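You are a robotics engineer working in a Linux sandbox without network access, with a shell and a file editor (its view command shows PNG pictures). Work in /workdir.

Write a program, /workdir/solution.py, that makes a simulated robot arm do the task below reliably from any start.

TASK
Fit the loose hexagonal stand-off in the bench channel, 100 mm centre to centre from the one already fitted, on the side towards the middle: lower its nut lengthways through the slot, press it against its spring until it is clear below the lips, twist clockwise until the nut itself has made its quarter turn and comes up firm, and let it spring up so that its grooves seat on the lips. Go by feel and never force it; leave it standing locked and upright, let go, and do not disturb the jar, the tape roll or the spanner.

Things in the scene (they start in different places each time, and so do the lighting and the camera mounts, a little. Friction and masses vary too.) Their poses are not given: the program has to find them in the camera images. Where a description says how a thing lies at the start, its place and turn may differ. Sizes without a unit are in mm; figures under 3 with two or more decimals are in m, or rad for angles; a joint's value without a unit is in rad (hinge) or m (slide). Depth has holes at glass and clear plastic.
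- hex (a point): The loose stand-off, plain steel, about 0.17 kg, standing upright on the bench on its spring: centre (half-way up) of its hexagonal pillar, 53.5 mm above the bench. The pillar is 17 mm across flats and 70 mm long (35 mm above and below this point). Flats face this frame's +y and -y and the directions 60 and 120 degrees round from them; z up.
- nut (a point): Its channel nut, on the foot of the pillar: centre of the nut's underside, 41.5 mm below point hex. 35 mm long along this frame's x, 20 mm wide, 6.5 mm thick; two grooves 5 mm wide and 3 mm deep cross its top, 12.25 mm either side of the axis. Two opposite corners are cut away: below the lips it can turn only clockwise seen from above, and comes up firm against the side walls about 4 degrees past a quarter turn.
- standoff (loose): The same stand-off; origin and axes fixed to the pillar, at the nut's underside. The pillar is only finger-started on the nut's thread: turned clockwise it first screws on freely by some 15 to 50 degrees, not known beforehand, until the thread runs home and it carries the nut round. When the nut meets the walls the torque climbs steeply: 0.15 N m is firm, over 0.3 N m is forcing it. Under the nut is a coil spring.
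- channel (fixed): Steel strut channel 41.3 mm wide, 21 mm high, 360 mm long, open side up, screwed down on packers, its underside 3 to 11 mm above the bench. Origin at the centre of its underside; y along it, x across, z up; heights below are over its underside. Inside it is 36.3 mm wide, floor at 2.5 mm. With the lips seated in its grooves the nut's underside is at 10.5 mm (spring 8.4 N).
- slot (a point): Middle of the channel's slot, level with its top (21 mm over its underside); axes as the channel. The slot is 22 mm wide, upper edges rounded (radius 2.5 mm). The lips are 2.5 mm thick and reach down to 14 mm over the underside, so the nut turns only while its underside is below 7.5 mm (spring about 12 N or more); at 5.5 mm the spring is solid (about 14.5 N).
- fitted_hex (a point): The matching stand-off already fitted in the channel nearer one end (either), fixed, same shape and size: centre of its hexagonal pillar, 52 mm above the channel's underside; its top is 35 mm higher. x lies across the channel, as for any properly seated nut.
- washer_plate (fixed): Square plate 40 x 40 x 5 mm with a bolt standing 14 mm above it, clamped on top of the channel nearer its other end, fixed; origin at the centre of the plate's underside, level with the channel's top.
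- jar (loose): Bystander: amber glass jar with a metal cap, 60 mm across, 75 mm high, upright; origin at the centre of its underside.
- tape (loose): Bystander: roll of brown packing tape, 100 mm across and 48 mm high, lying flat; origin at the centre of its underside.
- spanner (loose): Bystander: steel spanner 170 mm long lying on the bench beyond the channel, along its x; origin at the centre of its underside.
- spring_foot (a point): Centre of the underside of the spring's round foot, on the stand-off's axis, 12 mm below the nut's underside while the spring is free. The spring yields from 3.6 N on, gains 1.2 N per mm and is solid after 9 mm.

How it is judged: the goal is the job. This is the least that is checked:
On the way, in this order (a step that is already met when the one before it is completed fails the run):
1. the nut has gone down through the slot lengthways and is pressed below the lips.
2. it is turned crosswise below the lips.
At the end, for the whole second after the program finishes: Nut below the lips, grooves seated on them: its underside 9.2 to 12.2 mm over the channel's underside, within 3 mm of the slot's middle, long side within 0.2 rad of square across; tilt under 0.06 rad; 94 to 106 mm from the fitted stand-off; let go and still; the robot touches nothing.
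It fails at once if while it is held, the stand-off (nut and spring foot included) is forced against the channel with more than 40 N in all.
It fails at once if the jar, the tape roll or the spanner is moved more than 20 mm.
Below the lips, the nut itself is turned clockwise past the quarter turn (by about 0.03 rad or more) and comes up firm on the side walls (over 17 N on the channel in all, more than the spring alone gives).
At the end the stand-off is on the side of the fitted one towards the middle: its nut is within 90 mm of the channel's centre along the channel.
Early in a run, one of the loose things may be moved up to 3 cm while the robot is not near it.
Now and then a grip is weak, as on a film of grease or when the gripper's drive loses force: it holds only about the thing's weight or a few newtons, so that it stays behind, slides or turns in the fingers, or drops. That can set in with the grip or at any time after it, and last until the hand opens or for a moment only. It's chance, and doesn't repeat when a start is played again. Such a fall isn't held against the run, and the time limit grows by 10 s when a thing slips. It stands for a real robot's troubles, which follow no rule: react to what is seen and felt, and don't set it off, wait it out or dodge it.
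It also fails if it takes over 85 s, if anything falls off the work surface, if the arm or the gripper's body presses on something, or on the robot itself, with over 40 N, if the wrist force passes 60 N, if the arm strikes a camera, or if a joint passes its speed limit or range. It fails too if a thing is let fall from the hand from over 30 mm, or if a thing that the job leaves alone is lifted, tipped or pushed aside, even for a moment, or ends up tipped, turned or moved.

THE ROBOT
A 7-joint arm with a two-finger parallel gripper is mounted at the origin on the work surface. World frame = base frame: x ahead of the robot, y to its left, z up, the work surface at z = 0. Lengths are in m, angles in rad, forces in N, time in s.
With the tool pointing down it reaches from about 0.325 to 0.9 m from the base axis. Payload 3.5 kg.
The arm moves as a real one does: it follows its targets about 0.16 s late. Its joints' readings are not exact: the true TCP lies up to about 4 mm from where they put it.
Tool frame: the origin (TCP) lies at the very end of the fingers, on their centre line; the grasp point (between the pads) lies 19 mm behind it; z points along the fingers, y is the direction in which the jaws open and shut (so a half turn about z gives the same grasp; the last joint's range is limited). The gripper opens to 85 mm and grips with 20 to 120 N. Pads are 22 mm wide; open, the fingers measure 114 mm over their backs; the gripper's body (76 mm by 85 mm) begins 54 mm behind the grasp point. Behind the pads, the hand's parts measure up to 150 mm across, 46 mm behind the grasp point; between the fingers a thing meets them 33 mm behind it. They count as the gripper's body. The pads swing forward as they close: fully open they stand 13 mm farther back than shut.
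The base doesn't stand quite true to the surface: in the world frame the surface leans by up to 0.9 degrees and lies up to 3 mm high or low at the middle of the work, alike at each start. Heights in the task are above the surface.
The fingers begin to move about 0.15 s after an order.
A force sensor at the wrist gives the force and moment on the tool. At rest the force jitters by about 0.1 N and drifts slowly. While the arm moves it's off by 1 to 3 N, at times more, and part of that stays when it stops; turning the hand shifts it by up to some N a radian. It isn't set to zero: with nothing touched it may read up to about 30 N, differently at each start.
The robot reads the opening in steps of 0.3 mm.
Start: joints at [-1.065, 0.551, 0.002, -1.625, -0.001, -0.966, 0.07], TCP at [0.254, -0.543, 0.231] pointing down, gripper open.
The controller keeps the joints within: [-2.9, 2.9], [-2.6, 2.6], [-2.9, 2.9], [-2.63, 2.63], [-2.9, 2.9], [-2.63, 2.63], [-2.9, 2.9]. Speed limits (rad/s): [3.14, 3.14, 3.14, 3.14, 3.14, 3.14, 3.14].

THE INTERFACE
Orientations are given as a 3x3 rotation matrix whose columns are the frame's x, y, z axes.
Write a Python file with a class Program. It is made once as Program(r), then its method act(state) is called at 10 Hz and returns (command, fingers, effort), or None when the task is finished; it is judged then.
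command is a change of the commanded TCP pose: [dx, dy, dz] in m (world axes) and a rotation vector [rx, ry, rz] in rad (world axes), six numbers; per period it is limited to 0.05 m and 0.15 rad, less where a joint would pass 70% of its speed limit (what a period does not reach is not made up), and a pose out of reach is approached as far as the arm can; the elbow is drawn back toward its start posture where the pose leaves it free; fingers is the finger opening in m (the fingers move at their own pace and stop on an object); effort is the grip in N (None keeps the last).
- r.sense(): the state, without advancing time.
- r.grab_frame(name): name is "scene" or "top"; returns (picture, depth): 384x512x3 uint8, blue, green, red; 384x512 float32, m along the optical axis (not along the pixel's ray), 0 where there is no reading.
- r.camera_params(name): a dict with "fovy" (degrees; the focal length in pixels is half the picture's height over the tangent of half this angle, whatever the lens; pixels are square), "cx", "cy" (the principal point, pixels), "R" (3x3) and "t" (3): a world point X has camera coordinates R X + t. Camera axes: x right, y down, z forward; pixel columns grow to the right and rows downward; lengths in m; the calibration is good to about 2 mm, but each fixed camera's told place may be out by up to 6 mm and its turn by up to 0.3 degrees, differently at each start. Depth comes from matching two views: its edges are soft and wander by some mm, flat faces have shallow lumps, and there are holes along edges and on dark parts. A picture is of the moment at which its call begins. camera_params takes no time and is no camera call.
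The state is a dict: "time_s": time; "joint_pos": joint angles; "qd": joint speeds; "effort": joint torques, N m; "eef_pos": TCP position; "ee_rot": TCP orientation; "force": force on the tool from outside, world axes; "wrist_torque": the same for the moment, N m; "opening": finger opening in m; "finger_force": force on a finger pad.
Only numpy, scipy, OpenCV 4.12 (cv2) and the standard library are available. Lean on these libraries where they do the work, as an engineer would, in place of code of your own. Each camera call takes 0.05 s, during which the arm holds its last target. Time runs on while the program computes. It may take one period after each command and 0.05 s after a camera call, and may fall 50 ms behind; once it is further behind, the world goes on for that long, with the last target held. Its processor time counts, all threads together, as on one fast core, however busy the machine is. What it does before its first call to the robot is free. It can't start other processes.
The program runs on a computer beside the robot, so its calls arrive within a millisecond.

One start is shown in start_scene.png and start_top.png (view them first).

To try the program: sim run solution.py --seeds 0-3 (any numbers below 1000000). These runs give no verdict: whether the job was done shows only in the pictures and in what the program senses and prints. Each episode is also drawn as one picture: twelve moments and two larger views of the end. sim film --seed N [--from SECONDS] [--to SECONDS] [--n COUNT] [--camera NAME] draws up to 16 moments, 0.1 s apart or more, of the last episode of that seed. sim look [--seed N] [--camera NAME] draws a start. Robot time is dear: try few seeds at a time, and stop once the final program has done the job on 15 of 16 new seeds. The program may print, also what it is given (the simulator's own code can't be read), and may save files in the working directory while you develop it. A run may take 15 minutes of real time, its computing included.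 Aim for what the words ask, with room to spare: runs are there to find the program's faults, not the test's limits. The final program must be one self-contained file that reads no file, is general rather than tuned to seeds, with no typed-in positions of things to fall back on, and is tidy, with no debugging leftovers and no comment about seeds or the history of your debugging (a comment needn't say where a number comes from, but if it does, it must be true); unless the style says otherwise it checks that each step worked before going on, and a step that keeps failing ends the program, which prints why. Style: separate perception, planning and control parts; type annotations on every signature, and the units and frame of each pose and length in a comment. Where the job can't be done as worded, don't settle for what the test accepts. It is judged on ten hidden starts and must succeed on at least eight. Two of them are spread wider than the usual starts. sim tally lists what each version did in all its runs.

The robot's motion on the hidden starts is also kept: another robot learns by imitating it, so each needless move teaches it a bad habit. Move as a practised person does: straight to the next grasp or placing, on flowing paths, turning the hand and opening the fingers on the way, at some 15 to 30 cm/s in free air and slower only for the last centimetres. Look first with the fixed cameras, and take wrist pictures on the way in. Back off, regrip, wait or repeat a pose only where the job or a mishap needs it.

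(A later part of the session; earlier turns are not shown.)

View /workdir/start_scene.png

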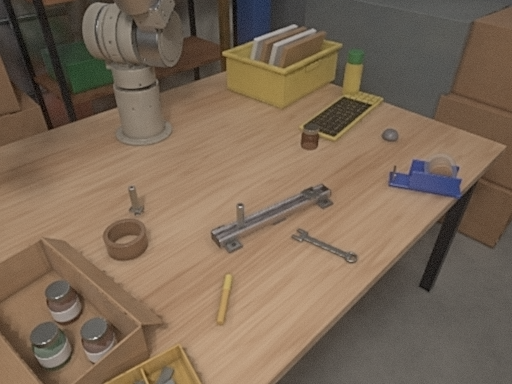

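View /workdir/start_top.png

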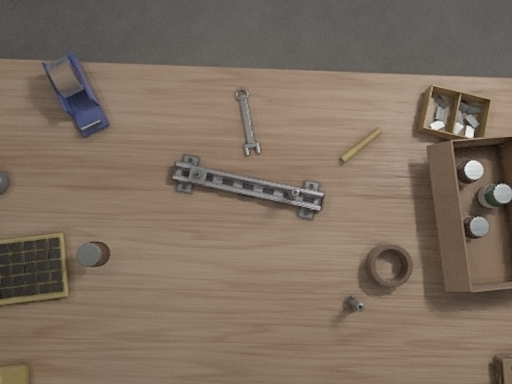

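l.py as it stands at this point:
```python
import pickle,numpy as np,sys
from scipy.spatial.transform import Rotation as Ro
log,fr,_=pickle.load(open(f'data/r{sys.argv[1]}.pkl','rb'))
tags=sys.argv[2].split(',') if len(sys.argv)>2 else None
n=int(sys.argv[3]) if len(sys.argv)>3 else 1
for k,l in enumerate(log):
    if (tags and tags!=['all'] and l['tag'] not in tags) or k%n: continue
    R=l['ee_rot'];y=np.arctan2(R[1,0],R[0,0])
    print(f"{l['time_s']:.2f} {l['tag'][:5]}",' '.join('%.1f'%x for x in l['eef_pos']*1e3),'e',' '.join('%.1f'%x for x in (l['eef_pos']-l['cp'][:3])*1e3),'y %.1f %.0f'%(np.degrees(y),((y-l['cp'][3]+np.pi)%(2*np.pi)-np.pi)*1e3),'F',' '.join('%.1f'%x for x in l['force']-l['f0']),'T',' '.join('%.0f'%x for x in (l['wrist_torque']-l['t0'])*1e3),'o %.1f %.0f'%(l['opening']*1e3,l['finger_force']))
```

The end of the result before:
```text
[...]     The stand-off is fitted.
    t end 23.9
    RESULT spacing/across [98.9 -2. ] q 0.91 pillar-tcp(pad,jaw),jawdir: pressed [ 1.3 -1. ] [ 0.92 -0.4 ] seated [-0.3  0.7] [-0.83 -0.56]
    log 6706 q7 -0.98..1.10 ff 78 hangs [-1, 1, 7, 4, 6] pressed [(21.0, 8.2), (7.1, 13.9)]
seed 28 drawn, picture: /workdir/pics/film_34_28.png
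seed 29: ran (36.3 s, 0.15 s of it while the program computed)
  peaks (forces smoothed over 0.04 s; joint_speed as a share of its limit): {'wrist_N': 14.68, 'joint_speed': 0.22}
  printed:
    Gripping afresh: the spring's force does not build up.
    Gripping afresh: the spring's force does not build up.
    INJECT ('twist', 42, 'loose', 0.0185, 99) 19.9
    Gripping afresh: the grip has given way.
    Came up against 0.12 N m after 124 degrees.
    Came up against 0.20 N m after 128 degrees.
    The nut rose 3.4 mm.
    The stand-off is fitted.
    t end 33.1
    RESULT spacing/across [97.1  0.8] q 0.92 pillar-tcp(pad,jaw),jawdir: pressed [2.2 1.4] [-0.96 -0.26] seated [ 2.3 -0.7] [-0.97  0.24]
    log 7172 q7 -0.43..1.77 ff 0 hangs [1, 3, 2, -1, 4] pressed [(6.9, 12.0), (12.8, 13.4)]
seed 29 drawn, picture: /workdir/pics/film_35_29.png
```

```bash
cd /workdir; python3 l.py 7172 swing,press,open,regrip,close,twist,ease_off,seat | awk '{print $1,$2,$5,$11,$16,$20,$(NF-1),$NF}' | tr '\n' ';'; echo; sim film --seed 26 --from 6.3 --to 9.8 --n 12 --camera scene
```

View /workdir/pics/film_32_26.png

```text
4.75 close 60.9 0.5 -3.0 148 50.1 0;4.85 close 56.8 0.5 -2.5 150 50.1 0;4.95 close 55.7 0.5 -2.2 139 44.1 0;5.05 close 55.8 0.6 -2.4 147 29.4 0;5.15 swing 55.8 0.6 0.0 0 15.8 78;5.25 swing 55.8 0.6 -0.3 10 15.8 78;5.35 swing 56.9 0.6 -4.6 3 15.8 78;5.45 swing 63.0 0.5 -4.2 13 15.8 78;5.55 swing 73.4 0.5 -3.6 -1 15.8 78;5.65 swing 84.7 0.7 -3.4 5 15.8 78;5.75 swing 94.4 1.2 -2.7 3 15.8 78;5.85 swing 99.9 2.0 -2.5 4 15.8 78;6.00 swing 102.2 3.8 -3.4 7 15.8 78;6.10 swing 102.3 5.8 -3.8 23 15.8 78;6.20 swing 102.1 8.1 -3.8 12 15.8 78;6.30 swing 101.7 10.7 -4.0 24 15.8 78;6.40 swing 101.2 13.2 -4.3 24 15.8 78;6.55 swing 100.2 16.2 -4.3 20 15.8 78;6.70 swing 99.3 18.4 -3.5 32 15.8 78;6.85 swing 97.1 19.9 -3.4 30 15.8 78;7.00 swing 94.2 20.7 -3.7 32 15.8 78;7.10 swing 92.0 21.0 -3.5 25 15.8 78;7.20 swing 89.2 21.0 -3.5 18 15.8 78;7.30 press 86.6 21.0 0.0 0 15.8 78;7.40 press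 85.0 21.0 0.3 -4 15.8 78;7.50 press 83.8 21.0 0.2 -5 15.8 78;7.60 press 82.4 21.0 -0.0 2 15.8 78;7.70 press 80.8 21.0 0.2 2 16.1 59;7.80 press 79.2 21.0 0.0 0 16.7 23;7.90 press 77.7 21.0 -0.2 -0 16.7 23;8.00 press 76.2 21.0 -0.1 1 16.7 23;8.10 press 74.8 21.0 0.1 -3 16.7 23;8.20 press 73.7 21.0 -0.2 4 16.7 23;8.30 press 73.0 21.0 -0.1 -4 16.7 23;8.40 press 72.3 21.0 -0.1 -1 16.7 23;8.50 press 71.6 21.0 -0.0 3 16.7 23;8.60 press 70.9 21.0 -0.2 2 16.7 23;8.70 press 70.1 21.0 0.2 7 16.7 23;8.80 press 69.4 21.0 0.6 2 16.7 23;8.90 press 68.8 21.0 1.0 -2 16.7 23;9.00 press 68.1 21.0 1.1 -8 16.7 23;9.10 press 67.3 21.0 0.5 -9 16.7 23;9.20 press 66.6 21.0 0.6 -12 16.7 23;9.30 press 65.9 21.0 0.5 -12 16.7 23;9.40 press 65.2 21.0 0.6 -11 16.7 23;9.50 press 64.5 21.0 0.6 -12 16.7 23;9.60 press 64.2 21.0 3.9 -12 16.7 23;9.70 press 63.6 21.0 4.3 -2 16.7 23;9.80 press 62.8 21.0 4.4 -2 16.7 23;9.90 regri 61.9 21.0 4.3 -6 16.7 23;10.00 open 61.2 21.0 3.8 -10 16.7 23;10.10 open 61.2 21.0 0.9 -9 16.7 23;10.20 open 61.5 21.0 1.8 0 22.5 0;10.30 regri 61.8 21.0 2.1 7 37.4 0;10.40 regri 62.1 21.0 2.1 7 49.8 0;10.50 regri 62.2 21.0 2.0 3 50.1 0;10.60 regri 62.5 21.0 1.8 -1 50.1 0;10.70 regri 63.1 21.0 2.0 -5 50.1 0;10.80 close 63.7 21.0 0.0 0 50.1 0;10.90 close 63.9 21.0 -0.2 3 50.1 0;11.00 close 64.1 21.0 -0.3 6 44.1 0;11.10 close 64.2 21.0 -0.3 5 29.4 0;11.20 press 64.5 21.0 2.0 -8 15.8 78;11.30 press 64.6 21.0 1.6 2 15.8 78;11.40 press 64.4 21.0 2.2 -5 15.8 78;11.50 press 63.9 21.0 2.7 -15 16.4 33;11.60 press 63.3 21.0 3.0 -11 16.4 30;11.70 press 62.8 21.0 3.1 -1 16.4 30;11.80 regri 62.3 21.0 2.9 -2 16.4 30;11.90 open 61.9 21.0 2.7 -8 16.4 30;12.00 open 62.1 21.0 2.4 -7 16.4 30;12.10 open 61.9 21.0 -0.4 7 22.5 0;12.20 regri 62.0 21.0 -0.2 7 37.4 0;12.30 regri 62.1 21.0 -0.6 7 49.8 0;12.40 regri 62.3 21.0 -0.3 11 50.1 0;12.50 regri 62.5 21.0 -0.4 11 50.1 0;12.60 regri 63.2 21.0 -0.6 6 50.1 0;12.70 close 63.7 21.0 0.0 0 50.1 0;12.80 close 63.9 21.0 -0.1 5 50.1 0;12.90 close 64.0 21.0 -0.1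 -11 44.1 0;13.00 close 64.1 21.0 -0.2 -12 29.4 0;13.10 press 64.2 21.0 2.5 -2 15.8 78;13.20 press 64.3 21.0 2.3 -6 15.8 78;13.30 press 64.3 21.0 1.6 -2 15.8 78;13.40 press 64.1 21.0 2.2 -4 15.8 78;13.50 press 63.5 21.0 3.0 -14 15.8 78;13.60 press 63.0 21.0 3.6 2 15.8 78;13.70 press 62.5 21.0 4.2 4 15.8 78;13.80 press 62.0 21.0 4.9 3 15.8 78;13.90 press 61.6 21.0 5.3 1 15.8 78;14.00 press 61.2 21.0 5.8 -2 15.8 78;14.10 press 60.9 21.0 6.1 4 15.8 78;14.20 press 60.5 21.0 6.5 -6 15.8 78;14.30 press 60.2 21.0 6.9 -7 15.8 78;14.40 press 59.9 21.0 7.5 -1 15.8 79;14.50 press 59.5 21.0 7.9 -3 15.8 79;14.60 press 59.2 21.0 8.1 -6 15.8 79;14.70 press 58.8 21.0 8.9 -2 15.8 79;14.80 press 58.5 21.0 9.2 4 15.8 79;14.90 press 58.2 21.0 9.5 -4 15.8 79;15.00 press 57.9 21.0 9.8 -1 15.8 79;15.10 press 57.5 21.0 10.2 -1 15.8 79;15.20 press 57.2 21.0 10.7 -7 15.8 79;15.30 press 56.9 21.0 11.0 1 15.8 79;15.40 press 56.7 21.0 11.4 3 15.8 79;15.50 press 56.4 21.0 11.5 2 15.8 79;15.60 press 56.2 21.0 11.7 -10 15.8 79;15.70 twist 56.1 21.0 12.0 -7 15.8 79;15.80 twist 56.0 20.9 12.3 7 15.8 79;15.90 twist 55.8 20.1 12.1 4 15.8 79;16.00 twist 55.8 18.3 12.0 11 15.8 79;16.10 twist 55.7 15.5 12.2 2 15.8 79;16.20 twist 55.7 12.0 11.9 1 15.8 79;16.30 twist 55.7 8.2 12.5 -5 15.8 79;16.40 twist 55.7 4.2 12.4 -5 15.8 79;16.50 twist 55.7 0.2 12.2 -22 15.8 79;16.60 twist 55.7 -3.8 12.0 -21 15.8 79;16.70 twist 55.7 -7.8 12.2 -27 15.8 79;16.80 twist 55.7 -11.8 12.3 -24 15.8 79;16.90 twist 55.7 -15.8 13.0 -35 15.8 79;17.00 twist 55.7 -19.8 13.1 -37 15.8 79;17.10 twist 55.6 -23.8 12.9 -49 15.8 79;17.20 twist 55.6 -27.8 12.7 -69 15.8 79;17.30 twist 55.6 -31.8 12.2 -76 15.8 79;17.40 twist 55.6 -35.8 12.0 -84 15.8 79;17.50 twist 55.6 -39.8 12.3 -95 15.8 79;17.60 twist 55.6 -43.9 11.9 -94 15.8 79;17.70 twist 55.6 -47.8 12.2 -125 15.8 79;17.80 twist 55.5 -51.4 12.3 -141 15.8 79;17.90 twist 55.5 -54.6 12.1 -141 15.8 79;18.00 twist 55.5 -57.1 12.4 -133 15.8 79;18.10 twist 55.5 -59.2 11.9 -151 15.8 79;18.20 twist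 55.5 -61.0 11.8 -159 15.8 79;18.30 twist 55.4 -62.3 12.0 -155 15.8 79;18.40 twist 55.4 -63.4 12.4 -164 15.8 79;18.50 twist 55.4 -64.3 12.3 -172 15.8 79;18.60 twist 55.4 -65.1 12.6 -158 15.8 79;18.70 twist 55.4 -65.8 12.4 -146 15.8 79;18.80 twist 55.4 -66.6 12.3 -176 15.8 79;18.90 twist 55.4 -67.3 12.8 -173 15.8 79;19.00 twist 55.4 -68.1 12.9 -156 15.8 79;19.10 twist 55.4 -68.8 12.8 -156 15.8 79;19.20 twist 55.4 -69.6 12.8 -182 15.8 79;19.30 twist 55.4 -70.3 12.5 -176 15.8 79;19.40 twist 55.4 -71.1 12.6 -172 15.8 79;19.50 twist 55.4 -71.8 12.7 -181 15.8 79;19.60 twist 55.4 -72.6 12.6 -190 15.8 79;19.70 twist 55.4 -73.3 12.6 -188 15.8 79;19.80 twist 55.4 -74.1 12.4 -183 15.8 79;19.90 twist 55.4 -74.8 12.5 -208 15.8 79;20.00 twist 55.4 -75.6 12.5 -200 15.8 79;20.10 twist 54.7 -76.4 0.5 -240 18.4 0;20.20 regri 53.1 -76.6 0.2 -238 18.4 0;20.30 open 53.4 -75.6 -0.0 -221 18.4 0;20.40 open 54.3 -75.1 0.3 -240 18.4 0;20.50 open 54.5 -74.8 0.5 -234 24.5 0;20.60 regri 54.4 -74.7 0.5 -228 39.2 0;20.70 regri 54.5 -74.7 0.1 -233 49.8 0;20.80 regri 55.3 -74.7 -0.3 -222 50.1 0;20.90 regri 57.8 -74.7 -0.1 -234 50.1 0;21.00 regri 61.1 -74.7 0.2 -225 50.1 0;21.10 close 63.4 -74.7 0.0 0 50.1 0;21.20 close 64.0 -74.7 -0.1 -12 50.1 0;21.30 close 63.9 -74.7 -0.7 -10 44.1 0;21.40 close 63.8 -74.7 -0.6 -10 29.4 0;21.50 press 64.1 -74.7 0.4 -12 15.6 80;21.60 press 64.2 -74.7 0.8 -9 15.3 79;21.70 press 64.1 -74.7 3.1 -12 15.3 79;21.80 press 64.0 -74.7 6.5 -13 15.3 79;21.90 press 63.9 -74.7 9.1 -18 15.3 80;22.00 press 63.8 -74.7 10.6 -20 15.3 80;22.10 press 63.5 -74.7 11.0 -20 15.3 80;22.20 press 63.2 -74.7 11.6 -13 15.3 80;22.30 press 63.0 -74.7 12.0 -11 15.3 80;22.40 press 62.8 -74.7 12.2 -13 15.3 80;22.50 press 62.6 -74.7 12.4 -14 15.3 80;22.60 press 62.5 -74.7 12.6 -18 15.3 80;22.70 press 62.4 -74.7 12.6 -12 15.3 80;22.80 press 62.3 -74.7 12.8 -13 15.3 80;22.90 press 62.2 -74.7 12.9 -18 15.3 80;23.00 press 62.1 -74.7 13.1 -25 15.3 80;23.10 press 61.9 -74.7 13.3 -18 15.3 80;23.20 press 61.9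 -74.7 14.3 -5 15.3 80;23.30 twist 61.9 -74.7 13.4 -23 15.3 80;23.40 twist 62.6 -74.8 12.1 -0 15.3 80;23.50 twist 63.2 -75.2 10.9 22 15.3 80;23.60 twist 63.2 -75.7 11.0 25 15.3 80;23.70 twist 63.3 -76.4 10.8 24 15.3 80;23.80 twist 63.5 -77.2 11.0 7 15.3 80;23.90 twist 63.7 -77.9 11.1 2 15.3 80;24.00 twist 63.7 -78.6 10.8 7 15.3 80;24.10 twist 63.7 -79.4 10.8 5 15.3 80;24.20 twist 63.7 -80.1 10.8 16 15.3 80;24.30 twist 63.7 -80.9 10.7 6 15.3 80;24.40 twist 63.7 -81.6 10.8 16 15.3 80;24.50 twist 63.7 -82.4 10.8 -3 15.3 80;24.60 twist 63.7 -83.1 10.8 13 15.3 80;24.70 twist 63.7 -83.8 10.7 24 15.3 80;24.80 twist 63.7 -84.6 10.4 -4 15.3 80;24.90 twist 63.7 -85.3 10.8 17 15.3 80;25.00 twist 63.7 -86.1 10.7 23 15.3 80;25.10 twist 63.7 -86.8 10.6 16 15.3 80;25.20 twist 63.7 -87.6 10.6 20 15.3 80;25.30 twist 63.7 -88.3 10.6 23 15.3 80;25.40 twist 63.6 -89.1 10.5 21 15.3 80;25.50 twist 63.6 -89.8 10.6 23 15.3 80;25.60 twist 63.6 -90.6 10.8 1 15.3 80;25.70 twist 63.6 -91.3 10.8 -9 15.3 80;25.80 twist 63.6 -92.0 11.0 -1 15.3 80;25.90 twist 63.6 -92.8 11.1 -5 15.3 80;26.00 twist 63.6 -93.5 11.0 -6 15.3 80;26.10 twist 63.6 -94.3 11.2 2 15.3 80;26.20 twist 63.6 -95.0 11.2 -20 15.3 80;26.30 twist 63.6 -95.8 11.2 -15 15.3 80;26.40 twist 63.6 -96.5 11.0 -11 15.3 80;26.50 twist 63.6 -97.3 10.8 -29 15.3 80;26.60 twist 63.6 -98.0 10.8 -18 15.3 80;26.70 twist 63.6 -98.8 11.0 -35 15.3 80;26.80 twist 63.6 -99.5 10.8 -41 15.3 80;26.90 twist 63.6 -100.2 10.9 -27 15.3 80;27.00 twist 63.6 -101.0 10.6 -14 15.3 80;27.10 twist 63.6 -101.7 10.6 6 15.3 80;27.20 twist 63.6 -102.4 10.8 55 15.3 80;27.30 ease_ 63.6 -103.0 10.8 67 15.3 80;27.40 ease_ 63.6 -103.3 11.1 31 15.3 80;27.50 ease_ 63.5 -103.2 12.8 16 15.3 80;27.60 ease_ 63.5 -102.6 12.9 -78 15.3 80;27.70 ease_ 63.5 -101.3 12.5 -80 15.3 80;27.80 ease_ 63.6 -100.2 12.1 -84 15.3 80;27.90 twist 63.6 -99.7 11.8 -77 15.3 80;28.00 twist 63.6 -99.6 11.9 -76 15.3 80;28.10 twist 63.6 -99.9 12.0 -53 15.3 80;28.20 twist 63.6 -100.5 12.4 -48 15.3 80;28.30 twist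 63.6 -101.1 11.8 -45 15.3 80;28.40 twist 63.6 -101.9 10.2 -57 15.3 80;28.50 twist 63.6 -102.6 10.2 -58 15.3 80;28.60 twist 63.6 -103.3 10.8 48 15.3 80;28.70 twist 63.6 -103.9 10.9 59 15.3 80;28.80 twist 63.6 -104.2 11.0 63 15.3 80;28.90 twist 63.6 -104.4 11.0 67 15.3 80;29.00 twist 63.6 -104.7 11.5 67 15.3 80;29.10 twist 63.6 -105.0 11.5 47 15.3 80;29.20 twist 63.5 -105.4 12.2 66 15.3 80;29.30 twist 63.5 -105.7 12.0 70 15.3 80;29.40 twist 63.4 -106.1 11.8 51 15.3 80;29.50 twist 63.4 -106.4 11.8 57 15.3 80;29.60 twist 63.4 -106.7 11.4 61 15.3 80;29.70 twist 63.4 -107.1 11.4 73 15.3 80;29.80 ease_ 63.4 -107.4 11.6 104 15.3 80;29.90 ease_ 63.4 -107.7 11.6 117 15.3 80;30.00 ease_ 63.4 -107.7 11.4 110 15.3 80;30.10 ease_ 63.4 -107.1 11.6 -9 15.3 80;30.20 ease_ 63.4 -105.9 11.8 -86 15.3 80;30.30 ease_ 63.4 -104.8 11.4 -77 15.3 80;30.40 seat 63.4 -104.3 11.3 -83 15.3 80;30.50 seat 63.4 -104.1 11.1 -74 15.3 80;30.60 seat 63.5 -104.1 9.8 -80 15.3 80;30.70 seat 63.5 -104.0 7.9 -77 15.3 80;30.80 seat 63.7 -104.0 7.8 -54 15.3 80;30.90 seat 64.0 -104.0 7.6 -55 15.3 80;31.00 seat 64.3 -104.0 7.2 -63 15.3 80;31.10 seat 64.6 -104.0 7.2 -54 15.3 80;31.20 seat 64.9 -104.0 6.6 -56 15.3 80;31.30 seat 65.2 -104.0 6.3 -62 15.3 80;31.40 seat 65.5 -104.0 6.1 -61 15.3 79;31.50 seat 65.9 -104.0 5.9 -67 15.3 79;31.60 seat 66.2 -104.0 5.4 -60 15.3 79;31.70 seat 66.5 -104.0 4.9 -58 15.3 79;31.80 seat 66.7 -104.0 3.8 -65 15.3 79;31.90 open 66.8 -104.0 2.7 -59 15.3 79;32.00 open 67.0 -104.0 1.4 -57 15.3 79;32.10 open 66.7 -104.0 -0.1 -70 21.3 0;
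picture: /workdir/pics/part_1_26.png
```

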